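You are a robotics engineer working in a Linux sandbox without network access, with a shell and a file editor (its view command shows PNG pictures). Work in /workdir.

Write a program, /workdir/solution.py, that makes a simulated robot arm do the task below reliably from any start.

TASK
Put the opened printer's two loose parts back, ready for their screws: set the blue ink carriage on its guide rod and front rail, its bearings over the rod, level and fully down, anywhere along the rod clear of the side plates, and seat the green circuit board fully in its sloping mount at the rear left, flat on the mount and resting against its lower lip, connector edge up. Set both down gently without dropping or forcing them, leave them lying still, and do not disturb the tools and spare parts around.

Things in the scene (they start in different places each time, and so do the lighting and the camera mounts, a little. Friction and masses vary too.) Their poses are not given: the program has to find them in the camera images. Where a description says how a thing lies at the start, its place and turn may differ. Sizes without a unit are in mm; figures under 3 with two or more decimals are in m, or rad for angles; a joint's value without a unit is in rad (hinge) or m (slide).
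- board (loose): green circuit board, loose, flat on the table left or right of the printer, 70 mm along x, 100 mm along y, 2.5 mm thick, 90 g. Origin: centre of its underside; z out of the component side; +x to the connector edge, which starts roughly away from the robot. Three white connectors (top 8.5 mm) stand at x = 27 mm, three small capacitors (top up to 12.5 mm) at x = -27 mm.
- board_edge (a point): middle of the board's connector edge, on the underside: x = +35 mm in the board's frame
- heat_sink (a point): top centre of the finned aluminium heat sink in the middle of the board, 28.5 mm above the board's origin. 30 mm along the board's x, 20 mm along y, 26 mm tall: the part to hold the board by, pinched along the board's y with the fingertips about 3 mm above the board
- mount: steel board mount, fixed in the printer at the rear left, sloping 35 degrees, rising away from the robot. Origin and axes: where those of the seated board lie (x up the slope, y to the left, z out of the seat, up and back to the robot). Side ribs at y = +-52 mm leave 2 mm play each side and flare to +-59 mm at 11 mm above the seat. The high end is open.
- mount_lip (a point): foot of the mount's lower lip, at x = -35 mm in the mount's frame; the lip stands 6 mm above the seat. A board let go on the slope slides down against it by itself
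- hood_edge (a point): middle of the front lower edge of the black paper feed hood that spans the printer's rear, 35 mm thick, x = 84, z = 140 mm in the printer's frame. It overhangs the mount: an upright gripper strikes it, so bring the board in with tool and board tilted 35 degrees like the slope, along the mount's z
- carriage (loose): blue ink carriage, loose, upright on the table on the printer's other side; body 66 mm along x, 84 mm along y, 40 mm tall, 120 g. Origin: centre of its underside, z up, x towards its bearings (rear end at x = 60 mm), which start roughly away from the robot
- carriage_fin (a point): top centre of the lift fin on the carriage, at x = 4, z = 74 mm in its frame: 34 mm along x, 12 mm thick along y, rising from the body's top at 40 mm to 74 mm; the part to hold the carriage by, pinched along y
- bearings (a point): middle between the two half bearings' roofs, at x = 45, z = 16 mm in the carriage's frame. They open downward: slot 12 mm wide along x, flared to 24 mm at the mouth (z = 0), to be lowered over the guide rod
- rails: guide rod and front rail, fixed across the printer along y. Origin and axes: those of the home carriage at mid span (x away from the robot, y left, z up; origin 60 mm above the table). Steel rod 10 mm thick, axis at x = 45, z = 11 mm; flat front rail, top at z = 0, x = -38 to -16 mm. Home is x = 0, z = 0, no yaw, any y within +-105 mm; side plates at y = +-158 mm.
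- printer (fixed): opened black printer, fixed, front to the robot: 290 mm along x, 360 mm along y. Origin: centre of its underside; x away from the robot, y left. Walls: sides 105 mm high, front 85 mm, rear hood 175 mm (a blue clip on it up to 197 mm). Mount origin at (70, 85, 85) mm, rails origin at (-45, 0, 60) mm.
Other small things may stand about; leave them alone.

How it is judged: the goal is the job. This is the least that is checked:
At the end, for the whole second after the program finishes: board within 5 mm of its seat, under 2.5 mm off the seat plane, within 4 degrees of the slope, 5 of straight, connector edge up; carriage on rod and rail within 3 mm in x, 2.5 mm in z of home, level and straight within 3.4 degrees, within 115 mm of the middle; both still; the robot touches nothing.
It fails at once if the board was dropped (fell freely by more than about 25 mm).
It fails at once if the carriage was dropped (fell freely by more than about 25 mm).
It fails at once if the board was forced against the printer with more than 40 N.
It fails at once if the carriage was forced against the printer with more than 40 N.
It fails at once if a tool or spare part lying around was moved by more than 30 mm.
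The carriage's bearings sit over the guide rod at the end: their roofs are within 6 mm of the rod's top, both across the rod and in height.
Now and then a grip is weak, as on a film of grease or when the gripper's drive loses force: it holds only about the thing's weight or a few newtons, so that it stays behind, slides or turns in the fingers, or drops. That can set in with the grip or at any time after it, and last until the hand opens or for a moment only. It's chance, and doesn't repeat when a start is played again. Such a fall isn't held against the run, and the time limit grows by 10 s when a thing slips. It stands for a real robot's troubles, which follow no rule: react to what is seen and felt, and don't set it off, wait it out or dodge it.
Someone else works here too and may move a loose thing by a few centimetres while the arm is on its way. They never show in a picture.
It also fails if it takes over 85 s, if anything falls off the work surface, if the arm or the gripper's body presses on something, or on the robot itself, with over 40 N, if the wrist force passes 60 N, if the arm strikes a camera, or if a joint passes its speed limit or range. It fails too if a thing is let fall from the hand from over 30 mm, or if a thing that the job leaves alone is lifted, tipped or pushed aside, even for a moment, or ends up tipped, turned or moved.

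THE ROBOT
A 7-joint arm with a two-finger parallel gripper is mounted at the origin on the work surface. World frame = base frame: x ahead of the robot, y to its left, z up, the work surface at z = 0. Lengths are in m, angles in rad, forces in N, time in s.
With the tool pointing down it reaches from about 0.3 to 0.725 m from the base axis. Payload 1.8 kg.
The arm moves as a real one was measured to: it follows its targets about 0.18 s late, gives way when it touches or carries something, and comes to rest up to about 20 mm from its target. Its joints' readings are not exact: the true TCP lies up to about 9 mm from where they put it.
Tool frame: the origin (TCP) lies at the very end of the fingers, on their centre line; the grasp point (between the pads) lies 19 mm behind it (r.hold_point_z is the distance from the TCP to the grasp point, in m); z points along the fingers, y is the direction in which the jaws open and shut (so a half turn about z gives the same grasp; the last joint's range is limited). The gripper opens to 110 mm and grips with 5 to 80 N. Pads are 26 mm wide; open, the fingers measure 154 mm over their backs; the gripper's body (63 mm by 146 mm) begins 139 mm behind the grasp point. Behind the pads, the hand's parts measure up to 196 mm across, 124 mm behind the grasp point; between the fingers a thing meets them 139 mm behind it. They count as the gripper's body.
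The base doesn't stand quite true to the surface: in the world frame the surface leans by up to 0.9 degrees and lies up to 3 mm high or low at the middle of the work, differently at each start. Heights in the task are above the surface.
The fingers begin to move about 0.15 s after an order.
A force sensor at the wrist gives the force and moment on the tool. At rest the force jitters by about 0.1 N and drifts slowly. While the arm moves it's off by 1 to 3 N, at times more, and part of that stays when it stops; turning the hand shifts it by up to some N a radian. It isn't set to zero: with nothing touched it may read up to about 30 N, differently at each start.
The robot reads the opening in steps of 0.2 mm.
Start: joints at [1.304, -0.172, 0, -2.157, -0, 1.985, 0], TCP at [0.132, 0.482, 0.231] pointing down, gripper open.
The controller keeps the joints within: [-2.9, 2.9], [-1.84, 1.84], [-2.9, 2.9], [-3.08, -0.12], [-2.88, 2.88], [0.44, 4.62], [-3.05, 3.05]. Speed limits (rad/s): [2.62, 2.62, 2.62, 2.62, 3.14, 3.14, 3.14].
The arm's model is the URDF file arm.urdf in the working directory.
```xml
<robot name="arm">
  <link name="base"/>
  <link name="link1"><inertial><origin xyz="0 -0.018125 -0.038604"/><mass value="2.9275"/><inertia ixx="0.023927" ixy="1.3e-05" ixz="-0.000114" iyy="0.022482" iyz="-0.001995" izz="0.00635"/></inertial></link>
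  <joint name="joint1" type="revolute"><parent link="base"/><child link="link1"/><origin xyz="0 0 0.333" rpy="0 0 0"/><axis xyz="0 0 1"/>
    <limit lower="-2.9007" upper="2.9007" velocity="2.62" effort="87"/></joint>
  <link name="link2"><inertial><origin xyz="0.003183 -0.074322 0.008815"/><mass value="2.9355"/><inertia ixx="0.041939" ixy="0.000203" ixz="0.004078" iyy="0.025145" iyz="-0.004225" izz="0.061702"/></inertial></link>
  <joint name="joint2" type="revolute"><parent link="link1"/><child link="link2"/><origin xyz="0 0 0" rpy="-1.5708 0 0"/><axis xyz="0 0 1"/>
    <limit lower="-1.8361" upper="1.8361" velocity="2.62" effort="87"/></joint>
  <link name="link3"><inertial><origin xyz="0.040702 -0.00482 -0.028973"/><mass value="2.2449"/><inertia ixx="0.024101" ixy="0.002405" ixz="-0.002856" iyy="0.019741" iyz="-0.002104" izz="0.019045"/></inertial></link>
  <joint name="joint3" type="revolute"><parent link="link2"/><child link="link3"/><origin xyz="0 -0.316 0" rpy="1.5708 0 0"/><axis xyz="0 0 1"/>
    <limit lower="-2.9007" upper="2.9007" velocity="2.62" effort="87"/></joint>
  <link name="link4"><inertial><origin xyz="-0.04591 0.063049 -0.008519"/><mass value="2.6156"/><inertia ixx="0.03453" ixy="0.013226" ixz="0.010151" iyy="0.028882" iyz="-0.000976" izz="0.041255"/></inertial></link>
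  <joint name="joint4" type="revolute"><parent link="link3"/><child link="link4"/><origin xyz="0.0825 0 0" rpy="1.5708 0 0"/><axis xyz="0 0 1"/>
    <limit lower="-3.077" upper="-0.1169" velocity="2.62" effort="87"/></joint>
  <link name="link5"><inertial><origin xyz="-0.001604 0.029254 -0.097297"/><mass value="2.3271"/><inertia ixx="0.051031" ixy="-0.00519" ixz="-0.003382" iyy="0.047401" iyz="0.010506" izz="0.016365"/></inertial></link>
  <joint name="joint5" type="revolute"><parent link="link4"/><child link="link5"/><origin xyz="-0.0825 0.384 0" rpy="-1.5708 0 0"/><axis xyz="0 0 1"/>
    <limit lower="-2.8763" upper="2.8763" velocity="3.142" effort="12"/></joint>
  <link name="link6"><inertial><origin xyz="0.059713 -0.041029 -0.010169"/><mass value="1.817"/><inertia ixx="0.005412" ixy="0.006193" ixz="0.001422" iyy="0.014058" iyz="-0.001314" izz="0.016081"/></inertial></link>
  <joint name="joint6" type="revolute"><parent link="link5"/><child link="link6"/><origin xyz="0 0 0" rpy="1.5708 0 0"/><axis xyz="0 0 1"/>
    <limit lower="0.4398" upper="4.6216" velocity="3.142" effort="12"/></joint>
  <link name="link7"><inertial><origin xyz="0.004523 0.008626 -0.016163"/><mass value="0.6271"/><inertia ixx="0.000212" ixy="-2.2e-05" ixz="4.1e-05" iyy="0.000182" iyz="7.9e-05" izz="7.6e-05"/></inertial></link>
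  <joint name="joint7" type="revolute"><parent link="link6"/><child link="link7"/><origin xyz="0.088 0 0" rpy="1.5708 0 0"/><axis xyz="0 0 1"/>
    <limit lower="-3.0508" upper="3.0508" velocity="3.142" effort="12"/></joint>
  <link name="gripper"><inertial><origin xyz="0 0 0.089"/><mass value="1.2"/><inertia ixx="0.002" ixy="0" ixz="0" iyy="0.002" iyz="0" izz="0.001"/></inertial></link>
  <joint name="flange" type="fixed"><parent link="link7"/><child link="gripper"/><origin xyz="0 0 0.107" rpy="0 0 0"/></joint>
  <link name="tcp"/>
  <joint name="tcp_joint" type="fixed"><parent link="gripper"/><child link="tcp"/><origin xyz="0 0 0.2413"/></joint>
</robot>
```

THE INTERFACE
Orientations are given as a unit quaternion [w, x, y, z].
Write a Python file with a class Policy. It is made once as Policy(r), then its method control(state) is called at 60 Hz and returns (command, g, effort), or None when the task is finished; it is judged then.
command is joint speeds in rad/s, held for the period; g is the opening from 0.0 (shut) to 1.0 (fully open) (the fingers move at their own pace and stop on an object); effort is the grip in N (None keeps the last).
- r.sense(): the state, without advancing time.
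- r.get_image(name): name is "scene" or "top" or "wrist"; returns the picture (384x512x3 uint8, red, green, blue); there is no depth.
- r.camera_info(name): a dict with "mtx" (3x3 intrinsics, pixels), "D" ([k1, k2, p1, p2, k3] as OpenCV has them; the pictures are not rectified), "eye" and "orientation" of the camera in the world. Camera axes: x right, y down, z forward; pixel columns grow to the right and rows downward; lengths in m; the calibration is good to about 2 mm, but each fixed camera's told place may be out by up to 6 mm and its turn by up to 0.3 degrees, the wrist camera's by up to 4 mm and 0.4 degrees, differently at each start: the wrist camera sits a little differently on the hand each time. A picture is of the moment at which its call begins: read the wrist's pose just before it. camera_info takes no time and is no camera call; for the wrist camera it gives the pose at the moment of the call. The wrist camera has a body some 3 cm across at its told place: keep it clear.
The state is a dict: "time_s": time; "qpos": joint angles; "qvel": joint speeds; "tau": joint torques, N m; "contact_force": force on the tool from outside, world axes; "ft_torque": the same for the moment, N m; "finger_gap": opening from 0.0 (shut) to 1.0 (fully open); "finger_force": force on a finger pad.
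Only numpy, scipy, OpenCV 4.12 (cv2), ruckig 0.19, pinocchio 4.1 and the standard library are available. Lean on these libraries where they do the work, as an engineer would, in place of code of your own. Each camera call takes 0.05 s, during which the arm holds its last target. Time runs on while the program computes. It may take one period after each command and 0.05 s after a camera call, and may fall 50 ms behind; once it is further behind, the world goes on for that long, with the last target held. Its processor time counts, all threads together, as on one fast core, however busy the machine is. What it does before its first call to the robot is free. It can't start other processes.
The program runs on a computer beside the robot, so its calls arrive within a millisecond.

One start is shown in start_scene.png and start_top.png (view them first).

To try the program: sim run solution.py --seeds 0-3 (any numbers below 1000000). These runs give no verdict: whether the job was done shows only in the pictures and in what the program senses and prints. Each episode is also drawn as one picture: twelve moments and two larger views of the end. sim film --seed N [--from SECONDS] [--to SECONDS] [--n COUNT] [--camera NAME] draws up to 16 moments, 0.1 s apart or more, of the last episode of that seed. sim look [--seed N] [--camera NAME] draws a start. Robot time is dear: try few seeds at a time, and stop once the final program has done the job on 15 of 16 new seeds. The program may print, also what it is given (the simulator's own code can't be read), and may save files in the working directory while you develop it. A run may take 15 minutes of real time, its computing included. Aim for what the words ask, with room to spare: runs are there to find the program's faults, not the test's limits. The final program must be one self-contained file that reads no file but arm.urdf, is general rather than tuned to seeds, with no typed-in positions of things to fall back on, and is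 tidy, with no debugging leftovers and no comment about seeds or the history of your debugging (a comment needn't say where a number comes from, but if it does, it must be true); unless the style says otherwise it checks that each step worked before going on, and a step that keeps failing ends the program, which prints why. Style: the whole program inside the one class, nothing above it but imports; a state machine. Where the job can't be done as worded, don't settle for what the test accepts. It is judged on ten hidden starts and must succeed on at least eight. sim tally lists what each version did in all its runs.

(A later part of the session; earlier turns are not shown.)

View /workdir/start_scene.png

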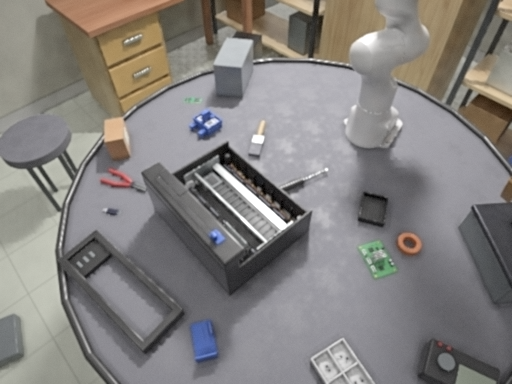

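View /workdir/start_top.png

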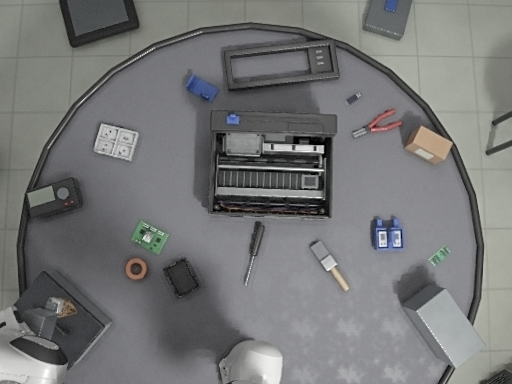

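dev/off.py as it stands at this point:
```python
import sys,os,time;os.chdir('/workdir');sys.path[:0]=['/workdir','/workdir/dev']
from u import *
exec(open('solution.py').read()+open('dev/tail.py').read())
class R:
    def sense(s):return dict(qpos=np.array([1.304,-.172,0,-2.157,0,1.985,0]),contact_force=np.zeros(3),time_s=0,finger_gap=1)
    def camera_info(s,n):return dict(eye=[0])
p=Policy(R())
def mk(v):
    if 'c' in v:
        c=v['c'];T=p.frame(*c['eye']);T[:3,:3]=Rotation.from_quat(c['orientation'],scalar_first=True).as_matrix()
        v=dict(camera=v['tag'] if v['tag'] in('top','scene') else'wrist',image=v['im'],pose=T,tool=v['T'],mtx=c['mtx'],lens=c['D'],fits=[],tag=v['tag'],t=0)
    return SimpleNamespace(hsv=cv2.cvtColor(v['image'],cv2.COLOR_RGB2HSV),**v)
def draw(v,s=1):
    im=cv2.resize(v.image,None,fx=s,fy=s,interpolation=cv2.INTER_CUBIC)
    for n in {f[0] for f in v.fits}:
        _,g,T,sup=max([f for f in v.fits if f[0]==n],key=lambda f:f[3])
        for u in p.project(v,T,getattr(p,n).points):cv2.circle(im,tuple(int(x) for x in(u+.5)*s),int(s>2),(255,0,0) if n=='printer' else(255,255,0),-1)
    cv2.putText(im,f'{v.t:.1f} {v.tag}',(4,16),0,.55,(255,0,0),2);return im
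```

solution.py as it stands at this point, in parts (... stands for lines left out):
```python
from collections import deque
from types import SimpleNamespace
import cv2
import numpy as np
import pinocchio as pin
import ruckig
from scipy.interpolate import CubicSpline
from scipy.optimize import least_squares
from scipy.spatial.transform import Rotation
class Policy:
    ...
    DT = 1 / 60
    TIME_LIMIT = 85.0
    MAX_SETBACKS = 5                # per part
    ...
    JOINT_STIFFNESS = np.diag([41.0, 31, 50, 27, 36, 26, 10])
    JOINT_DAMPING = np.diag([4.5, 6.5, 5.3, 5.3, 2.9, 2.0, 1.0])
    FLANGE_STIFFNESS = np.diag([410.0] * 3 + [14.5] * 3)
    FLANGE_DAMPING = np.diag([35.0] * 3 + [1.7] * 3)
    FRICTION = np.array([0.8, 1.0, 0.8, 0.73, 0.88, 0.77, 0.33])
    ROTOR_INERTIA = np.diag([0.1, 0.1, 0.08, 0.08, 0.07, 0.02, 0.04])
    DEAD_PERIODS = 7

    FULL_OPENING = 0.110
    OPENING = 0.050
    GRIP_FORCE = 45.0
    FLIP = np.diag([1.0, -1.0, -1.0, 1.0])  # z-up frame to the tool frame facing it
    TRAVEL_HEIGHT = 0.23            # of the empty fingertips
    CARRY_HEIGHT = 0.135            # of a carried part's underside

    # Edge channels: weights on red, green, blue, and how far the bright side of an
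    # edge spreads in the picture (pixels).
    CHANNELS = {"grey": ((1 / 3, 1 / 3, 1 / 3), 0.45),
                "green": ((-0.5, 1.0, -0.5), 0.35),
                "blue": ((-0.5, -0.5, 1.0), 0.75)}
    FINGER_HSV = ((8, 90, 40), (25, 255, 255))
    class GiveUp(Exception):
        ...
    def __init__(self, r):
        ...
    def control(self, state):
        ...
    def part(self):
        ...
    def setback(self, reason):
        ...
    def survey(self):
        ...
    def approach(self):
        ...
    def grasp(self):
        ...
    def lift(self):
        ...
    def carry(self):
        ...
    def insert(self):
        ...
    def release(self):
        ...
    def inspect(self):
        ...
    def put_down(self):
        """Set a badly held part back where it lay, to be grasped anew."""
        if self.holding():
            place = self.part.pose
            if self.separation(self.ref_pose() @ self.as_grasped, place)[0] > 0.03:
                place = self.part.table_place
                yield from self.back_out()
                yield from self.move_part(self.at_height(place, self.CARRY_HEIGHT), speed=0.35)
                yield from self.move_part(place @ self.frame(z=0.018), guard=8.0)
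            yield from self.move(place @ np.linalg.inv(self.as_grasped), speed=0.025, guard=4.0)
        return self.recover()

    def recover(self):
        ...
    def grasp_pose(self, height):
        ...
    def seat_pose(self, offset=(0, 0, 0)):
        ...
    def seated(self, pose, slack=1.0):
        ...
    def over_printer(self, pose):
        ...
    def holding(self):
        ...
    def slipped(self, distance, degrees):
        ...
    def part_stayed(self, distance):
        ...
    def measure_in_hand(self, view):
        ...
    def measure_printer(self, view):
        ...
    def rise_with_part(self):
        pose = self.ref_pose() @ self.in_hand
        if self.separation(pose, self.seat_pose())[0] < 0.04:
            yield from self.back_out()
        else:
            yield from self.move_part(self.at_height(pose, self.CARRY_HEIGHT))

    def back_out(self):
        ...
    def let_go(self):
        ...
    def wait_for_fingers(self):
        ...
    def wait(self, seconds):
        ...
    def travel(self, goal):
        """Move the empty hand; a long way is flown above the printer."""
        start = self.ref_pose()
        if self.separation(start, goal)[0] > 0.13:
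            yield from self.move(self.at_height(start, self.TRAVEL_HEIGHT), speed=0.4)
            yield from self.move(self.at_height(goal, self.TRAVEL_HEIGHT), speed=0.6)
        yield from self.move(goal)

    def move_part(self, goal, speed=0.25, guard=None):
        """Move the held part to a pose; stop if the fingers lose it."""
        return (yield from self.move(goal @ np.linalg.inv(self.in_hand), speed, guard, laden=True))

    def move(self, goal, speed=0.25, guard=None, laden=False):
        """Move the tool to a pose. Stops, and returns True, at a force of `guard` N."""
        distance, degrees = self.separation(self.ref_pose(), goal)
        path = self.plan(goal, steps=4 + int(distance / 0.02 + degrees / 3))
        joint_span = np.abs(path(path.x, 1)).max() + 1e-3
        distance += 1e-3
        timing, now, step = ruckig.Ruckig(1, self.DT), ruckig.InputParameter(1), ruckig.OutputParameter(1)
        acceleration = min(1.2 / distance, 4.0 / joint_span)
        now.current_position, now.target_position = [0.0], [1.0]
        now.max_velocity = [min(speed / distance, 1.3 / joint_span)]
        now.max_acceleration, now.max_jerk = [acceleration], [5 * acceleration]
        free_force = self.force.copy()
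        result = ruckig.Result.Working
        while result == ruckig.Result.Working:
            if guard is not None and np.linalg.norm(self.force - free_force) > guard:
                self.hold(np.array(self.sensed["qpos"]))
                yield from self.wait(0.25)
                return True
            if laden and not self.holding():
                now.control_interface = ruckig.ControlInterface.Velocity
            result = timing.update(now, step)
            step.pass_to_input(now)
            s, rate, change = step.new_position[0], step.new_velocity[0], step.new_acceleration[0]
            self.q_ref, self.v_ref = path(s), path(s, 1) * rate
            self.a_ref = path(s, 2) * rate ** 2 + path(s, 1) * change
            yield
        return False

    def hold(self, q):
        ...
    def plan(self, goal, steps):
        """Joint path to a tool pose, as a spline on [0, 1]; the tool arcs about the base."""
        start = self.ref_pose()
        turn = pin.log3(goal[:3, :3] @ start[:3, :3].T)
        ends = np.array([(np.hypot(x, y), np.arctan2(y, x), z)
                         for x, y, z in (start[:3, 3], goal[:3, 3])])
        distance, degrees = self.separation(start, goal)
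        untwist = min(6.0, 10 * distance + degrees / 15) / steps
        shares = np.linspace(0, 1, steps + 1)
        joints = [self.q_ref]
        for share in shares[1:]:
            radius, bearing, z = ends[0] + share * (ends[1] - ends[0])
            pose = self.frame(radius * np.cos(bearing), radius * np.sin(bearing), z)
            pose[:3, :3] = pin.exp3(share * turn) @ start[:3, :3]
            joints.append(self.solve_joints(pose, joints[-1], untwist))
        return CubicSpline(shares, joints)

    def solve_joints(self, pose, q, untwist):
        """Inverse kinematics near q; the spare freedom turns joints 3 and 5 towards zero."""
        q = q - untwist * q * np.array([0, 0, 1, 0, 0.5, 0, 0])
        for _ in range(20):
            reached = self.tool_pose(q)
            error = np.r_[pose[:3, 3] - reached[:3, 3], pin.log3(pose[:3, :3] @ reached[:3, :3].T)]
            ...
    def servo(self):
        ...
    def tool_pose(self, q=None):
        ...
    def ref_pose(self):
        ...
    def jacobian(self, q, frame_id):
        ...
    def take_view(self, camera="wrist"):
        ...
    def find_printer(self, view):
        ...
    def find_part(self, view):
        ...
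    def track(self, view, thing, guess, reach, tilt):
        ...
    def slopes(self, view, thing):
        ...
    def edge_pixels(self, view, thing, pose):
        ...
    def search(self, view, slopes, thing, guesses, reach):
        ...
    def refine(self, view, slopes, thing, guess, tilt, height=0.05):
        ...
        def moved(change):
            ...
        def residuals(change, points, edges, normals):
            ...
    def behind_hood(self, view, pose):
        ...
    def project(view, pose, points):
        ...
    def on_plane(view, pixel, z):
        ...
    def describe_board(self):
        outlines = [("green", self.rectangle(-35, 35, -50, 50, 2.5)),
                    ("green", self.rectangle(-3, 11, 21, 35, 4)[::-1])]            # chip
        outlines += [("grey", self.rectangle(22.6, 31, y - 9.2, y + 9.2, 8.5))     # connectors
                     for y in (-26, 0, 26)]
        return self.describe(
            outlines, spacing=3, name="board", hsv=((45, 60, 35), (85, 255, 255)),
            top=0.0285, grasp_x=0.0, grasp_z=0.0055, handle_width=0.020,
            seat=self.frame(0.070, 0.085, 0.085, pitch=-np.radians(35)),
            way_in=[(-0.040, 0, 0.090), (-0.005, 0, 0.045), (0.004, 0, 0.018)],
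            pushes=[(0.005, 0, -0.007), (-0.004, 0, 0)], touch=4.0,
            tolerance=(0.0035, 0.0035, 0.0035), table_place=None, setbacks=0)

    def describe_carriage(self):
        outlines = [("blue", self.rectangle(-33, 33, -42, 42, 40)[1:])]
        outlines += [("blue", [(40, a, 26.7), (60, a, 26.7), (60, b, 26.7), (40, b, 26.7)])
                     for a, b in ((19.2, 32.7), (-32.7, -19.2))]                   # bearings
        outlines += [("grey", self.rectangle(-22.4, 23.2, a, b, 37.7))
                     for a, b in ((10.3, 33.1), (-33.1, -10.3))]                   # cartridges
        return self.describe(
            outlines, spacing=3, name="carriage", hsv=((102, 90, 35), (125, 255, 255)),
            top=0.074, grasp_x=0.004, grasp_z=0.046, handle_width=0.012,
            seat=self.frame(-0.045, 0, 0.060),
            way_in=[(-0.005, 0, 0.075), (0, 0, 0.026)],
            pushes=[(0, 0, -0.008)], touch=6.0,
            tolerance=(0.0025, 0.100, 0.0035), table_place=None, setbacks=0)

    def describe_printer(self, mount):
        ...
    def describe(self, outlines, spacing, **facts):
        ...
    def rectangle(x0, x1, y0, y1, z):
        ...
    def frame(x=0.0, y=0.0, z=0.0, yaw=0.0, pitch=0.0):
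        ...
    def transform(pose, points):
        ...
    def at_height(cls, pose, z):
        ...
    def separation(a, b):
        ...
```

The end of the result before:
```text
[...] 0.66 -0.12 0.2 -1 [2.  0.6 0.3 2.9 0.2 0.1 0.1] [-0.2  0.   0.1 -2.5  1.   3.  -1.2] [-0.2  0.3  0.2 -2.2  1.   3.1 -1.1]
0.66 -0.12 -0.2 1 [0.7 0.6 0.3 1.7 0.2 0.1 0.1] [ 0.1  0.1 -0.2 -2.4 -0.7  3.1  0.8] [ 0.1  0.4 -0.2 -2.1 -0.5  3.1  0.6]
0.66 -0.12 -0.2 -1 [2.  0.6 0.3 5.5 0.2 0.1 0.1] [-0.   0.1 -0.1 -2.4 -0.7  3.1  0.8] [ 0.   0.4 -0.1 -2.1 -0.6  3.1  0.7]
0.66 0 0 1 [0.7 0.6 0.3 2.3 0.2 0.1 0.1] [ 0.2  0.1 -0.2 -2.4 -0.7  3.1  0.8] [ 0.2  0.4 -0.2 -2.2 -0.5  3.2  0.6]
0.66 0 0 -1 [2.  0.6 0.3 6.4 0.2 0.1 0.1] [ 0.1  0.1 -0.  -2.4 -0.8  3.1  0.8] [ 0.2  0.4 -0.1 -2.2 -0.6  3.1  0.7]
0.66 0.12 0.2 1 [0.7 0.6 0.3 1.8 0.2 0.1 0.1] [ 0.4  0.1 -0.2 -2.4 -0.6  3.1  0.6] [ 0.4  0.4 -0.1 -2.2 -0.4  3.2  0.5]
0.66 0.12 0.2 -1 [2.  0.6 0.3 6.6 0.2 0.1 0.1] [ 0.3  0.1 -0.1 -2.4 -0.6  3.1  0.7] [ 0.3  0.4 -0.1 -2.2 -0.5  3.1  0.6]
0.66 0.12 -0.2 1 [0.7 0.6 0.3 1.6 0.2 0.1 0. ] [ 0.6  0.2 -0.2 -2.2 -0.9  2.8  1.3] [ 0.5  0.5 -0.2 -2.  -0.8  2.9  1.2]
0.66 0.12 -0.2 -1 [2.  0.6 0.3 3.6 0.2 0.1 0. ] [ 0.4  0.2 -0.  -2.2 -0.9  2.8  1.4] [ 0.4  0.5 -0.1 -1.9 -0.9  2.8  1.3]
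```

```bash
cd /workdir; cat > dev/ed.py <<'E'
import re
S=open('/workdir/solution.py').read()
def rep(a,b):
    global S
    assert S.count(a)==1,(S.count(a),a);S=S.replace(a,b);open('/workdir/solution.py','w').write(S)
def fn(name,new):
    m=re.search(r'    def %s\(.*?\n(?=\n    (def |@|# ---))'%name,S,re.S);rep(m.group(0)+('' if new else '\n'),new.lstrip('\n'))
E
cd dev; python3 - <<'E'
from ed import *
fn('plan','''
    def plan(self, goal, arc=False):
        """Joint path, as a spline on [0, 1], that takes the tool straight or in an arc about the base."""
        start = self.ref_pose()
        distance, degrees = self.separation(start, goal)
        turn = pin.log3(goal[:3, :3] @ start[:3, :3].T)
        bearing = np.arctan2(goal[1, 3], goal[0, 3])
        swing = bearing - np.arctan2(start[1, 3], start[0, 3]) if arc else 0.0
        shift = (self.frame(yaw=-swing) @ goal - start)[:3, 3]
        q_goal = self.q_ref
        if distance > self.LONG_WAY:
            relaxed = np.r_[bearing, self.RELAXED_JOINTS]
            q_goal = self.solve_joints(goal, relaxed, relaxed, 0.01)
        q_goal = self.solve_joints(goal, q_goal, q_goal, 0.004)
        miss, miss_degrees = self.separation(self.tool_pose(q_goal), goal)
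        if miss > 0.005 or miss_degrees > 5:
            raise self.GiveUp(f"the arm can't reach {np.round(goal[:3, 3], 3)} as needed")
        shares = np.linspace(0, 1, 4 + int(distance / 0.05 + degrees / 8))
        joints = [self.q_ref]
        for share in shares[1:-1]:
            pose = self.frame(yaw=share * swing) @ self.frame(*(start[:3, 3] + share * shift))
            pose[:3, :3] = pin.exp3(share * turn) @ start[:3, :3]
            direct = self.q_ref + share * (q_goal - self.q_ref)
            joints.append(self.solve_joints(pose, direct, direct, 0.1))
        return CubicSpline(shares, joints + [q_goal])
'''.replace('relaxed, relaxed','relaxed').replace('q_goal, q_goal','q_goal').replace('direct, direct','direct'))
fn('solve_joints','''
    def solve_joints(self, pose, near, pull):
        """Inverse kinematics within the joints' ranges, drawn towards `near` with weight `pull`."""
        weights = np.array([10, 10, 10, 1, 1, 1])

        def residuals(q):
            reached = self.tool_pose(q)
            error = np.r_[(reached - pose)[:3, 3], pin.log3(reached[:3, :3] @ pose[:3, :3].T)]
            return np.r_[weights * error, pull * (q - near)]

        def derivatives(q):
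            return np.r_[weights[:, None] * self.jacobian(q, self.tcp_id), pull * np.eye(7)]

        bounds = (self.arm.lowerPositionLimit + 0.08, self.arm.upperPositionLimit - 0.08)
        return least_squares(residuals, np.clip(near, *bounds), derivatives, bounds, max_nfev=50).x
''')
rep("path = self.plan(goal, steps=4 + int(distance / 0.02 + degrees / 3))","path = self.plan(goal, arc)")
rep("distance, degrees = self.separation(self.ref_pose(), goal)\n        path","distance = self.separation(self.ref_pose(), goal)[0] + 1e-3\n        path")
rep("        distance += 1e-3\n","")
rep("guard=None, laden=False)","guard=None, laden=False, arc=False)")
rep("speed=0.6)","speed=0.6, arc=True)")
rep("[0] > 0.13:","[0] > self.LONG_WAY:")
rep("    CARRY_HEIGHT = 0.135            # of a carried part's underside\n","    CARRY_HEIGHT = 0.155            # of a carried part's underside\n    LONG_WAY = 0.15\n    RELAXED_JOINTS = (0.2, 0.0, -2.2, 0.0, 2.4, 0.0)  # 2 to 7: the posture preferred after a long way\n")
rep("(-0.040, 0, 0.090)","(-0.040, 0, 0.100)");rep("(-0.005, 0, 0.075)","(-0.005, 0, 0.080)")
rep("            yield from self.move_part(self.at_height(pose, self.CARRY_HEIGHT))\n",'''            yield from self.move_part(self.carry_pose(pose))

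    def carry_pose(self, pose):
        """A part's pose raised above the side walls and drawn back clear of the hood."""
        x = (np.linalg.inv(self.printer.pose) @ pose)[0, 3]
        back = min(0.0, -0.01 - x) * self.printer.pose[:3, 0]
        return self.frame(*back) @ self.at_height(pose, self.CARRY_HEIGHT)
''')
rep("self.move_part(self.at_height(place, self.CARRY_HEIGHT), speed=0.35)","self.move_part(self.carry_pose(place), speed=0.35)")
E
cat > t2.py <<'E'
from off import *
for x in(.54,.58,.65):
  for y,yaw in((-.1,.17),(-.1,-.17),(0,0),(.03,0),(.1,.17),(.1,-.17)):
   for side in(1,-1):
    p.printer.pose=p.frame(x,y,0,yaw);p.q_ref=R().sense()['qpos'];sp=[];er=[];cpu=0
    for T in[p.frame(.45,.37*side,.23),p.frame(.45,.37*side,.1),p.frame(.45,.37*side,.0),p.frame(.45,.37*side,.155)]+[p.seat_pose(w) for w in p.board.way_in+[(0,0,0),(-.03,0,.09)]]+[p.at_height(p.seat_pose((-.03,0,.09)),.23),p.frame(.45,-.37*side,.23)]:
        A=p.ref_pose();B=T@p.FLIP;t=time.time();c=p.plan(B,len(sp) in(0,10));cpu=max(cpu,time.time()-t);p.q_ref=c(1.);sp.append(abs(c(c.x,1)).max())
        er.append(max(p.separation(p.tool_pose(c(s)),pin.SE3.Interpolate(pin.SE3(A),pin.SE3(B),s).homogeneous)[1] for s in np.linspace(0,1,30)))
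        if len(sp)==5:q4=p.q_ref
        if len(sp)==8:q8=p.q_ref
    print(x,y,yaw,side,np.round(sp[4:],1),np.round(er[4:],1),q4.round(1),q8.round(1),round(cpu,2))
E
OMP_NUM_THREADS=1 python3 t2.py
```

```text
key 0
0.54 -0.1 0.17 1 [ 2.2  0.8  0.6  0.4  4.5  0.5 18.1] [ 0.8  0.3  0.1  0.   3.2  0.2 33. ] [ 0.3 -0.4 -0.5 -2.9  0.   3.1 -0.3] [ 1.8 -0.2 -1.8 -2.7  0.2  3.3 -0.5] 0.03
0.54 -0.1 0.17 -1 [ 1.4  0.8  0.6  0.4  4.5  0.5 19.3] [ 0.4  0.3  0.1  0.   3.2  0.2 25.7] [ 0.3 -0.4 -0.5 -2.9  0.   3.1 -0.3] [ 1.8 -0.2 -1.8 -2.7  0.2  3.3 -0.5] 0.03
0.54 -0.1 -0.17 1 [ 1.4  1.3  1.6  0.2  2.1  0.4 21.4] [ 0.4  0.6  1.8  0.   3.7  0.1 49.2] [-0.4 -0.3  0.4 -2.9 -0.   3.2  0.3] [-1.   0.2  0.9 -2.4 -1.6  3.   1.5] 0.03
0.54 -0.1 -0.17 -1 [ 2.3  1.3  1.6  0.2  2.1  0.4 19.9] [ 0.9  0.6  1.8  0.   3.7  0.1 45.7] [-0.4 -0.3  0.4 -2.9 -0.   3.2  0.3] [-1.   0.2  0.9 -2.4 -1.6  3.   1.5] 0.03
0.54 0 0 1 [ 1.4  1.1  1.3  0.2  1.7  0.4 24.4] [ 0.4  0.5  1.3  0.   3.3  0.1 55. ] [-0.2 -0.3  0.4 -2.9 -0.   3.2  0.3] [-0.8  0.2  0.8 -2.4 -1.6  3.   1.5] 0.03
0.54 0 0 -1 [ 2.5  1.1  1.3  0.2  1.7  0.4 17.1] [ 0.9  0.5  1.3  0.   3.3  0.1 56.5] [-0.2 -0.3  0.4 -2.9 -0.   3.2  0.3] [-0.8  0.2  0.8 -2.4 -1.6  3.   1.5] 0.03
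0.54 0.03 0 1 [ 1.4  1.1  1.2  0.2  2.   0.4 25.8] [ 0.3  0.5  1.1  0.   4.4  0.  59. ] [-0.3 -0.4  0.6 -2.9 -0.1  3.1  0.4] [-0.9  0.2  1.  -2.4 -1.6  3.   1.6] 0.03
0.54 0.03 0 -1 [ 2.8  1.1  1.2  0.2  2.   0.4 16. ] [ 1.   0.5  1.1  0.   4.4  0.  58.3] [-0.3 -0.4  0.6 -2.9 -0.1  3.1  0.4] [-0.9  0.2  1.  -2.4 -1.6  3.   1.6] 0.03
0.54 0.1 0.17 1 [1.3 1.1 0.3 0.2 0.7 0.6 2.5] [0.3 0.3 0.1 0.  0.2 0.3 0.7] [-0.1 -0.3  0.5 -2.9 -0.1  3.2  0.3] [-0.3  0.2  0.4 -2.4 -1.5  3.1  1.5] 0.02
0.54 0.1 0.17 -1 [2.9 1.1 0.3 0.2 0.7 0.6 1. ] [1.  0.3 0.1 0.  0.2 0.3 0.1] [-0.1 -0.3  0.5 -2.9 -0.1  3.2  0.3] [-0.3  0.2  0.4 -2.4 -1.5  3.1  1.5] 0.03
0.54 0.1 -0.17 1 [1.9 0.2 0.1 0.1 0.3 0.5 2.8] [0.4 0.  0.  0.  0.1 0.1 0.7] [ 0.1 -0.2  0.3 -2.6 -1.   2.8  1.5] [ 0.1  0.2  0.2 -2.3 -1.3  2.9  1.6] 0.02
0.54 0.1 -0.17 -1 [3.3 0.2 0.1 0.1 0.3 0.5 1.1] [1.2 0.  0.  0.  0.1 0.1 0.1] [ 0.1 -0.2  0.3 -2.6 -1.   2.8  1.5] [ 0.1  0.2  0.2 -2.3 -1.3  2.9  1.6] 0.03
0.58 -0.1 0.17 1 [2.6 1.2 0.2 0.2 0.6 0.7 1.1] [1.1 0.5 0.1 0.  0.2 0.4 0. ] [ 0.5 -0.3 -0.6 -2.8  0.1  3.2 -0.4] [ 0.6  0.2 -0.5 -2.4  1.5  3.  -1.5] 0.02
0.58 -0.1 0.17 -1 [1.4 1.2 0.2 0.2 0.6 0.7 2.4] [0.3 0.5 0.1 0.  0.2 0.4 0.6] [ 0.5 -0.3 -0.6 -2.8  0.1  3.2 -0.4] [ 0.6  0.2 -0.5 -2.4  1.5  3.  -1.5] 0.02
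0.58 -0.1 -0.17 1 [1.6 1.  0.2 0.2 0.6 0.7 2.4] [0.2 0.7 0.  0.  0.2 0.4 0.7] [-0.6 -0.2  0.6 -2.7 -0.2  3.2  0.4] [-0.4  0.2  0.3 -2.3 -1.4  3.1  1.3] 0.02
0.58 -0.1 -0.17 -1 [2.7 1.  0.2 0.2 0.6 0.7 1.2] [1.4 0.7 0.  0.  0.2 0.4 0. ] [-0.6 -0.2  0.6 -2.7 -0.2  3.2  0.4] [-0.4  0.2  0.3 -2.3 -1.4  3.1  1.3] 0.02
0.58 0 0 1 [1.3 1.1 0.2 0.2 0.6 0.7 2.5] [0.2 0.7 0.  0.  0.2 0.4 0.7] [-0.4 -0.2  0.5 -2.8 -0.2  3.2  0.4] [-0.3  0.2  0.3 -2.3 -1.4  3.1  1.4] 0.02
0.58 0 0 -1 [2.9 1.1 0.2 0.2 0.6 0.7 1.1] [1.3 0.7 0.  0.  0.2 0.4 0. ] [-0.4 -0.2  0.5 -2.8 -0.2  3.2  0.4] [-0.3  0.2  0.3 -2.3 -1.4  3.1  1.4] 0.03
0.58 0.03 0 1 [1.5 1.2 0.2 0.1 0.6 0.7 2.5] [0.2 0.8 0.  0.  0.2 0.4 0.7] [-0.5 -0.2  0.7 -2.7 -0.2  3.1  0.5] [-0.4  0.2  0.4 -2.3 -1.4  3.   1.4] 0.02
0.58 0.03 0 -1 [3.2 1.2 0.2 0.1 0.6 0.7 1.1] [1.5 0.8 0.  0.  0.2 0.4 0. ] [-0.5 -0.2  0.7 -2.7 -0.2  3.1  0.5] [-0.4  0.2  0.4 -2.3 -1.4  3.   1.4] 0.03
0.58 0.1 0.17 1 [1.3 1.  0.2 0.2 0.6 0.7 2.6] [0.2 0.7 0.  0.  0.2 0.4 0.7] [-0.2 -0.2  0.6 -2.7 -0.2  3.2  0.4] [-0.1  0.2  0.3 -2.3 -1.4  3.1  1.3] 0.02
0.58 0.1 0.17 -1 [3.2 1.  0.2 0.2 0.6 0.7 1.1] [1.5 0.7 0.  0.  0.2 0.4 0. ] [-0.2 -0.2  0.6 -2.7 -0.2  3.2  0.4] [-0.1  0.2  0.3 -2.3 -1.4  3.1  1.3] 0.03
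0.58 0.1 -0.17 1 [1.9 0.2 0.1 0.1 0.3 0.4 2.8] [0.4 0.  0.  0.  0.  0.1 0.8] [ 0.3 -0.1  0.1 -2.5 -1.   2.8  1.4] [ 0.2  0.3  0.  -2.2 -1.2  2.9  1.5] 0.02
0.58 0.1 -0.17 -1 [3.3 0.2 0.1 0.1 0.3 0.4 1.3] [1.2 0.  0.  0.  0.  0.1 0.2] [ 0.3 -0.1  0.1 -2.5 -1.   2.8  1.4] [ 0.2  0.3  0.  -2.2 -1.2  2.9  1.5] 0.03
0.65 -0.1 0.17 1 [3.5 0.2 0.1 0.1 0.3 0.6 1.2] [2.  0.1 0.  0.  0.1 0.3 0.1] [ 0.1 -0.1 -0.1 -2.5  0.9  3.  -1. ] [ 0.   0.3  0.  -2.2  1.1  3.1 -1.1] 0.02
0.65 -0.1 0.17 -1 [2.1 0.2 0.1 0.1 0.3 0.6 2.8] [0.6 0.1 0.  0.  0.1 0.3 0.7] [ 0.1 -0.1 -0.1 -2.5  0.9  3.  -1. ] [ 0.   0.3  0.  -2.2  1.1  3.1 -1.1] 0.02
0.65 -0.1 -0.17 1 [1.4 0.2 0.1 0.1 0.3 0.5 2.6] [0.4 0.  0.  0.  0.1 0.2 0.7] [-0.   0.  -0.1 -2.5 -0.7  3.1  0.8] [-0.   0.4 -0.1 -2.2 -0.7  3.1  0.8] 0.02
0.65 -0.1 -0.17 -1 [3.3 0.2 0.1 0.1 0.3 0.5 1.2] [1.9 0.  0.  0.  0.1 0.2 0.1] [-0.   0.  -0.1 -2.5 -0.7  3.1  0.8] [-0.   0.4 -0.1 -2.2 -0.7  3.1  0.8] 0.02
0.65 0 0 1 [1.6 0.2 0.1 0.1 0.3 0.5 2.6] [0.5 0.1 0.  0.  0.1 0.3 0.7] [ 0.1 -0.  -0.  -2.5 -0.7  3.1  0.8] [ 0.1  0.3 -0.1 -2.2 -0.7  3.1  0.8] 0.02
0.65 0 0 -1 [3.2 0.2 0.1 0.1 0.3 0.5 1.2] [1.9 0.1 0.  0.  0.1 0.3 0.1] [ 0.1 -0.  -0.  -2.5 -0.7  3.1  0.8] [ 0.1  0.3 -0.1 -2.2 -0.7  3.1  0.8] 0.02
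0.65 0.03 0 1 [1.9 0.2 0.1 0.1 0.3 0.5 2.8] [0.5 0.  0.  0.  0.1 0.2 0.8] [ 0.2  0.  -0.1 -2.5 -0.8  3.1  0.9] [ 0.2  0.4 -0.1 -2.2 -0.8  3.1  0.9] 0.02
0.65 0.03 0 -1 [3.3 0.2 0.1 0.1 0.3 0.5 1.2] [1.9 0.  0.  0.  0.1 0.2 0. ] [ 0.2  0.  -0.1 -2.5 -0.8  3.1  0.9] [ 0.2  0.4 -0.1 -2.2 -0.8  3.1  0.9] 0.02
0.65 0.1 0.17 1 [1.4 0.2 0.1 0.1 0.3 0.5 2.7] [0.4 0.  0.  0.  0.1 0.3 0.7] [ 0.3  0.  -0.1 -2.5 -0.7  3.1  0.7] [ 0.3  0.4 -0.1 -2.2 -0.6  3.2  0.7] 0.02
0.65 0.1 0.17 -1 [3.  0.2 0.1 0.1 0.3 0.5 1.2] [1.8 0.  0.  0.  0.1 0.3 0.1] [ 0.3  0.  -0.1 -2.5 -0.7  3.1  0.7] [ 0.3  0.4 -0.1 -2.2 -0.6  3.2  0.7] 0.02
0.65 0.1 -0.17 1 [1.6 0.2 0.1 0.  0.3 0.3 2.8] [0.4 0.  0.  0.  0.  0.  0.8] [ 0.4  0.1 -0.1 -2.3 -0.9  2.8  1.3] [ 0.4  0.4 -0.1 -2.  -0.9  2.9  1.3] 0.02
0.65 0.1 -0.17 -1 [3.1 0.2 0.1 0.  0.3 0.3 1.1] [1.1 0.  0.  0.  0.  0.  0.1] [ 0.4  0.1 -0.1 -2.3 -0.9  2.8  1.3] [ 0.4  0.4 -0.1 -2.  -0.9  2.9  1.3] 0.02
```

```bash
cd /workdir/dev; python3 - <<'E'
from ed import *
rep("        weights = np.array([10, 10, 10, 1, 1, 1])\n","        weights = np.array([10, 10, 10, 1, 1, 1])\n        pull = pull * np.array([1, 1, 6, 1, 1, 1, 1])  # joints 1 and 3 nearly line up: keep 3 quiet\n")
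rep("pull * np.eye(7)","np.diag(pull)")
E
OMP_NUM_THREADS=1 python3 t2.py | grep -v " -1 \["
```

```text
key 0
0.54 -0.1 0.17 1 [3.8 0.4 0.2 0.2 0.7 0.9 1.1] [2.3 0.1 0.  0.  0.2 0.4 0.1] [ 0.1 -0.4 -0.  -2.9  0.9  3.1 -1. ] [ 0.2  0.1 -0.  -2.5  1.6  3.1 -1.7] 0.02
0.54 -0.1 -0.17 1 [1.9 0.4 0.2 0.2 0.7 0.9 2.5] [0.5 0.1 0.  0.  0.3 0.5 0.7] [-0.2 -0.3  0.  -2.8 -0.8  3.1  0.8] [-0.2  0.1  0.  -2.4 -1.5  3.2  1.5] 0.02
0.54 0 0 1 [2.  0.4 0.2 0.2 0.7 0.9 2.7] [0.6 0.1 0.  0.  0.3 0.5 0.8] [ 0.  -0.3  0.  -2.8 -0.8  3.1  0.9] [-0.   0.1  0.  -2.4 -1.6  3.1  1.5] 0.02
0.54 0.03 0 1 [2.4 0.3 0.1 0.2 0.6 0.8 2.9] [0.6 0.1 0.  0.  0.2 0.4 0.8] [ 0.1 -0.3  0.  -2.8 -1.   3.1  1.1] [ 0.   0.1  0.  -2.4 -1.5  3.1  1.6] 0.02
0.54 0.1 0.17 1 [2.3 0.3 0.2 0.2 0.6 0.9 2.8] [0.7 0.1 0.  0.  0.2 0.5 0.8] [ 0.2 -0.3  0.  -2.8 -0.9  3.1  0.9] [ 0.1  0.1  0.  -2.4 -1.5  3.1  1.5] 0.02
0.54 0.1 -0.17 1 [1.9 0.2 0.1 0.1 0.3 0.4 3. ] [0.4 0.  0.  0.  0.  0.1 0.9] [ 0.4 -0.2  0.  -2.6 -1.   2.8  1.5] [ 0.3  0.2  0.  -2.3 -1.3  2.9  1.6] 0.02
0.58 -0.1 0.17 1 [3.8 0.3 0.1 0.2 0.5 0.8 1.2] [2.4 0.1 0.  0.  0.2 0.4 0.1] [ 0.1 -0.2 -0.  -2.7  1.   3.1 -1.1] [ 0.1  0.2 -0.  -2.4  1.4  3.1 -1.5] 0.02
0.58 -0.1 -0.17 1 [1.9 0.2 0.1 0.2 0.5 0.8 2.6] [0.6 0.1 0.  0.  0.2 0.4 0.7] [-0.1 -0.2  0.  -2.7 -0.8  3.1  0.9] [-0.2  0.2  0.  -2.3 -1.3  3.1  1.3] 0.02
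0.58 0 0 1 [2.1 0.2 0.1 0.2 0.5 0.8 2.7] [0.6 0.1 0.  0.  0.2 0.4 0.8] [ 0.  -0.2  0.  -2.7 -0.9  3.1  0.9] [-0.   0.2  0.  -2.3 -1.3  3.1  1.3] 0.02
0.58 0.03 0 1 [2.3 0.2 0.1 0.1 0.4 0.8 2.9] [0.7 0.1 0.  0.  0.1 0.3 0.8] [ 0.1 -0.2  0.  -2.7 -0.9  3.1  1. ] [ 0.1  0.2  0.  -2.3 -1.3  3.1  1.4] 0.02
0.58 0.1 0.17 1 [2.2 0.2 0.1 0.2 0.5 0.8 2.8] [0.7 0.1 0.  0.  0.2 0.4 0.8] [ 0.2 -0.2  0.  -2.7 -0.8  3.1  0.9] [ 0.2  0.2  0.  -2.3 -1.3  3.1  1.3] 0.02
0.58 0.1 -0.17 1 [1.9 0.2 0.1 0.1 0.3 0.4 2.9] [0.4 0.  0.  0.  0.  0.1 0.8] [ 0.4 -0.1  0.  -2.5 -1.   2.8  1.4] [ 0.3  0.3  0.  -2.2 -1.2  2.9  1.5] 0.02
0.65 -0.1 0.17 1 [3.5 0.2 0.1 0.1 0.3 0.6 1.2] [2.1 0.1 0.  0.  0.1 0.3 0.1] [ 0.  -0.1 -0.  -2.5  0.9  3.  -1. ] [ 0.1  0.3  0.  -2.2  1.1  3.1 -1.2] 0.02
0.65 -0.1 -0.17 1 [1.5 0.2 0.1 0.1 0.3 0.6 2.7] [0.4 0.1 0.  0.  0.1 0.3 0.7] [-0.1  0.  -0.  -2.5 -0.7  3.1  0.8] [-0.1  0.4 -0.  -2.1 -0.9  3.1  0.9] 0.02
0.65 0 0 1 [1.6 0.2 0.1 0.1 0.3 0.6 2.7] [0.5 0.1 0.  0.  0.1 0.3 0.7] [ 0.1 -0.  -0.  -2.5 -0.7  3.1  0.8] [ 0.   0.3 -0.  -2.2 -0.9  3.1  0.9] 0.02
0.65 0.03 0 1 [1.9 0.2 0.1 0.1 0.3 0.6 2.9] [0.6 0.1 0.  0.  0.1 0.2 0.8] [ 0.1  0.  -0.  -2.5 -0.8  3.1  0.9] [ 0.1  0.4 -0.  -2.1 -0.9  3.1  1. ] 0.02
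0.65 0.1 0.17 1 [1.5 0.2 0.1 0.1 0.3 0.5 2.7] [0.4 0.1 0.  0.  0.1 0.3 0.7] [ 0.2  0.  -0.  -2.5 -0.7  3.1  0.7] [ 0.2  0.4 -0.  -2.2 -0.8  3.1  0.8] 0.02
0.65 0.1 -0.17 1 [1.7 0.2 0.1 0.  0.3 0.3 2.8] [0.4 0.  0.  0.  0.  0.  0.8] [ 0.3  0.1 -0.  -2.3 -0.9  2.8  1.3] [ 0.3  0.4 -0.  -2.  -1.   2.9  1.3] 0.02
```

```bash
cd /workdir; cat > dev/go.sh <<'E'
cd /workdir; cat solution.py dev/tail.py > dev/logged.py; sim run dev/logged.py --seeds $1
E
cat > dev/show.py <<'E'
from off import *
L,V=load('r'+sys.argv[1]);a,b=(map(float,sys.argv[2:4]) if len(sys.argv)>2 else(0,99))
V=[mk(v) for v in V if a<=v['t']<=b and v['camera']=='wrist']
sheet([draw(v) for v in V],4) if len(V)>4 else sheet([draw(v,2) for v in V],2)
L=[l for l in L if a<=l[0]['time_s']<=b];g=lambda k:np.array([l[0][k] for l in L]);t=g('time_s');X=np.array([p.tool_pose(q)[:3,3] for q in g('qpos')]);E=np.array([p.tool_pose(l[1])[:3,3] for l in L])-X
plot(t,[('xyz',X.T),('err mm',np.clip(E.T*1e3,-6,6)),('F',(g('contact_force')-g('contact_force')[0]).T),('M',(g('ft_torque')-g('ft_torque')[0]).T),('gap,ff',[g('finger_gap')*110,g('finger_force')])],'/tmp/b.png',H=200)
E
sh dev/go.sh 1-2
```

```text
seed 1: ran (47.8 s, 1.4 s of it while the program computed)
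  peaks (forces smoothed over 0.04 s; joint_speed as a share of its limit): {'wrist_N': 6.47, 'joint_speed': 0.48}
  printed:
    key 328195
      0.0 find top [543.3, -358.8, -0.3, 0.0, 0.0, -2.4] [0.76] cpu 0.10
      3.9 find wrist [550.7, -376.0, 6.8, -0.0, 0.1, -2.6] [0.99] cpu 0.27
      5.1 stayed True [550.6, -375.4, 5.7, -0.1, 0.2, -2.7] [0.95]
      6.9 stayed True [550.7, -374.8, 5.5, -0.2, 0.4, -2.6] [0.95]
      7.6 hand True [-0.3, 3.2, -6.9, -0.9, 0.6, 0.1] [0.97] gap 17.7 F 45.0
      8.4 hand True [-0.1, 3.2, -6.5, -0.8, 0.7, 0.2] [0.94] gap 17.7 F 45.0
      13.0 hand True [0.2, 3.4, -5.0, -0.1, 0.7, -0.1] [0.98] gap 17.7 F 45.0
      13.0    seat True [689.5, 188.3, 85.3, -0.1, -34.8, 5.7] [0.86]
      14.4 hand True [0.1, 3.4, -5.3, 0.5, 0.9, -0.1] [0.99] gap 17.7 F 45.0
      14.4    seat True [689.3, 187.5, 85.2, -0.1, -34.6, 5.7] [0.74]
      15.2 hand True [-0.1, 3.4, -5.2, -0.1, 1.1, -0.2] [0.98] gap 17.7 F 45.0
      15.2    seat True [689.0, 187.2, 85.2, 0.0, -34.6, 5.7] [0.81]
      16.9 contact insert [5.1, 0.1, 3.2, 0.0, -0.1, 0.0]
      18.3 hand True [-0.7, 3.4, -6.7, 0.1, 2.0, -0.3] [0.99] gap 17.7 F 45.0
      18.3    seat True [688.6, 186.8, 84.7, 0.1, -34.6, 5.5] [0.88]
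      18.3 SEATED insert True [1.7, 0.9, 2.0, 0.3, 0.4, -0.2]
      20.5    seat True [689.1, 187.9, 85.6, 0.1, -34.4, 5.6] [0.84]
      20.5 SEATED inspect True [2.2, 0.5, 1.6, 0.2, 1.2, 0.1]
    20.5 s: board seated
      20.6 find top [473.7, 423.3, 0.1, 0.0, 0.0, 9.4] [0.91, 0.21, 0.29, 0.0] cpu 0.33
      24.4 find wrist [487.4, 418.0, 4.0, -0.0, -0.0, 9.5] [0.98] cpu 0.23
      25.7 stayed True [486.9, 417.9, 3.9, 0.1, -0.2, 9.4] [0.93]
      27.6 stayed True [486.4, 418.1, 4.3, 0.0, -0.1, 9.8] [0.78]
      28.3 hand True [-5.1, 3.5, -45.7, 0.4, 0.2, 0.3] [0.82] gap 11.3 F 9.8
      29.1 hand True [-4.5, 3.8, -62.0, 1.0, 0.1, 0.1] [0.8] gap 10.5 F 9.8
    29.1 s, carriage: part slipped as it was lifted; retrying
      31.5 find wrist [486.2, 420.9, 4.2, 0.0, -0.0, 9.3] [0.92] cpu 0.24
      32.7 find wrist [486.9, 420.8, 3.8, -0.0, -0.0, 9.3] [0.99] cpu 0.25
      33.9 stayed True [486.3, 420.9, 4.0, 0.1, -0.1, 9.4] [0.93]
      35.8 stayed True [485.8, 421.0, 4.5, 0.0, -0.0, 9.7] [0.81]
      36.5 hand True [-4.7, 3.6, -46.0, 0.5, -0.2, 0.1] [0.79] gap 9.5 F 45.0
      37.3 hand True [-5.0, 3.7, -46.1, 0.7, 0.2, 0.0] [0.81] gap 9.5 F 45.0
      40.0 hand True [-5.0, 4.3, -45.0, 1.1, 0.6, -0.1] [0.77] gap 9.5 F 45.0
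      40.0    seat True [586.1, 85.9, 63.1, -0.3, 0.4, 5.1] [0.95]
      41.2 hand True [-5.2, 4.5, -44.8, 1.6, 0.8, -0.2] [0.75] gap 9.5 F 45.0
      41.2    seat True [585.6, 86.9, 62.8, -0.5, 0.4, 5.2] [0.96]
      43.7 contact insert [0.8, 0.0, 1.7, 0.0, -0.2, 0.0]
      44.2 hand True [-5.4, 5.0, -44.6, 2.0, 1.0, -0.2] [0.78] gap 9.5 F 45.0
      44.2    seat True [585.4, 87.4, 62.7, -0.4, 0.3, 5.3] [0.95]
      44.2 SEATED insert True [1.0, 0.1, 2.2, 0.3, 0.1, -0.0]
      46.4    seat True [586.2, 86.2, 63.0, -0.4, 0.3, 5.2] [0.95]
      46.4 SEATED inspect True [1.2, -0.5, 1.6, -0.0, -0.4, 0.4]
    46.4 s: carriage seated
seed 2: ran (38.43 s, 0.9 s of it while the program computed)
  peaks (forces smoothed over 0.04 s; joint_speed as a share of its limit): {'wrist_N': 6.38, 'joint_speed': 0.4}; upsets: ['board was moved 19 mm at 2.4 s']
  printed:
    key 316847
      0.0 find top [611.8, 310.9, -0.0, 0.0, 0.0, -6.8] [0.8] cpu 0.10
      3.2 find wrist [626.1, 296.9, 7.7, 0.0, -0.0, -7.3] [0.99] cpu 0.29
      4.4 stayed True [625.0, 297.2, 6.4, -0.0, -0.2, -7.3] [0.97]
      6.2 stayed True [624.5, 297.7, 6.6, 0.0, -0.4, -7.1] [0.94]
      6.9 hand True [-0.4, -0.2, -5.8, -0.3, -0.8, 0.0] [0.98] gap 17.7 F 45.0
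      7.7 hand True [-0.1, -0.2, -5.2, -0.4, -0.9, 0.0] [0.98] gap 17.7 F 45.0
      10.6 hand True [0.2, 0.0, -4.1, 0.0, -0.0, -0.1] [1.0] gap 17.7 F 45.0
      10.6    seat True [641.9, 45.2, 86.8, 0.4, -35.5, -1.0] [0.96]
      12.0 hand True [0.2, -0.0, -4.2, 0.2, 0.3, -0.1] [1.0] gap 17.7 F 45.0
      12.0    seat True [640.0, 45.4, 85.9, 0.6, -35.7, -0.9] [0.72]
      13.1 hand True [-0.1, 0.0, -4.1, -0.2, 0.8, -0.3] [0.85] gap 17.7 F 45.0
      13.1    seat True [639.0, 45.0, 85.6, 0.7, -35.8, -1.0] [0.85]
      15.1 contact insert [4.7, -0.2, 3.1, 0.0, 0.0, -0.0]
      16.5 hand True [-0.9, -0.3, -5.8, -0.4, 1.3, -0.2] [0.91] gap 17.7 F 45.0
      16.5    seat True [637.9, 44.2, 84.9, 0.9, -35.9, -1.1] [0.9]
      16.5 SEATED insert True [1.7, -0.2, 1.5, -0.3, 0.1, 0.1]
      19.0    seat True [639.7, 45.5, 86.6, 1.0, -35.9, -1.2] [0.88]
      19.0 SEATED inspect True [2.0, -0.3, 1.2, 0.7, 1.4, 0.0]
    19.0 s: board seated
      19.1 find top [583.3, -306.4, 0.1, -0.0, 0.0, -12.7] [0.95, 0.27, 0.15] cpu 0.25
      23.6 find wrist [578.8, -317.5, 0.4, -0.0, 0.0, -13.2] [0.99] cpu 0.23
      24.8 stayed True [579.2, -316.2, 0.5, -0.0, 0.2, -13.5] [0.98]
      26.7 stayed True [579.1, -315.4, 0.4, -0.0, 0.3, -13.2] [0.88]
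      27.4 hand True [-3.8, -0.2, -47.1, -0.0, -0.6, -0.2] [0.91] gap 9.9 F 45.0
      28.2 hand True [-3.7, -0.1, -46.7, 0.0, -0.7, -0.2] [0.88] gap 9.9 F 45.0
      30.8 hand True [-2.9, 0.4, -45.6, 0.5, -0.9, -0.6] [0.86] gap 9.9 F 45.0
      30.8    seat True [526.3, -45.8, 61.5, -0.0, -0.9, -1.0] [0.93]
      31.9 hand True [-2.0, 0.8, -45.6, 1.2, -1.9, -0.7] [0.85] gap 9.9 F 45.0
      31.9    seat True [526.1, -44.5, 61.3, -0.2, -0.8, -0.9] [0.94]
      34.4 contact insert [1.7, -0.1, 2.7, 0.0, -0.3, -0.0]
      34.9 hand True [-1.7, 0.3, -46.4, 0.4, -2.7, -0.3] [0.88] gap 9.9 F 45.0
      34.9    seat True [525.9, -43.9, 61.2, -0.2, -0.7, -0.9] [0.95]
      34.9 SEATED insert True [2.8, -1.4, 2.1, -0.7, -1.2, 0.3]
      37.0    seat True [526.5, -45.9, 61.5, -0.2, -0.9, -1.0] [0.94]
      37.0 SEATED inspect True [0.9, -0.6, 2.8, 0.0, 0.5, 0.2]
    37.0 s: carriage seated
seed 1 drawn, picture: /workdir/pics/film_7_1.png
seed 2 drawn, picture: /workdir/pics/film_7_2.png
2 run
```

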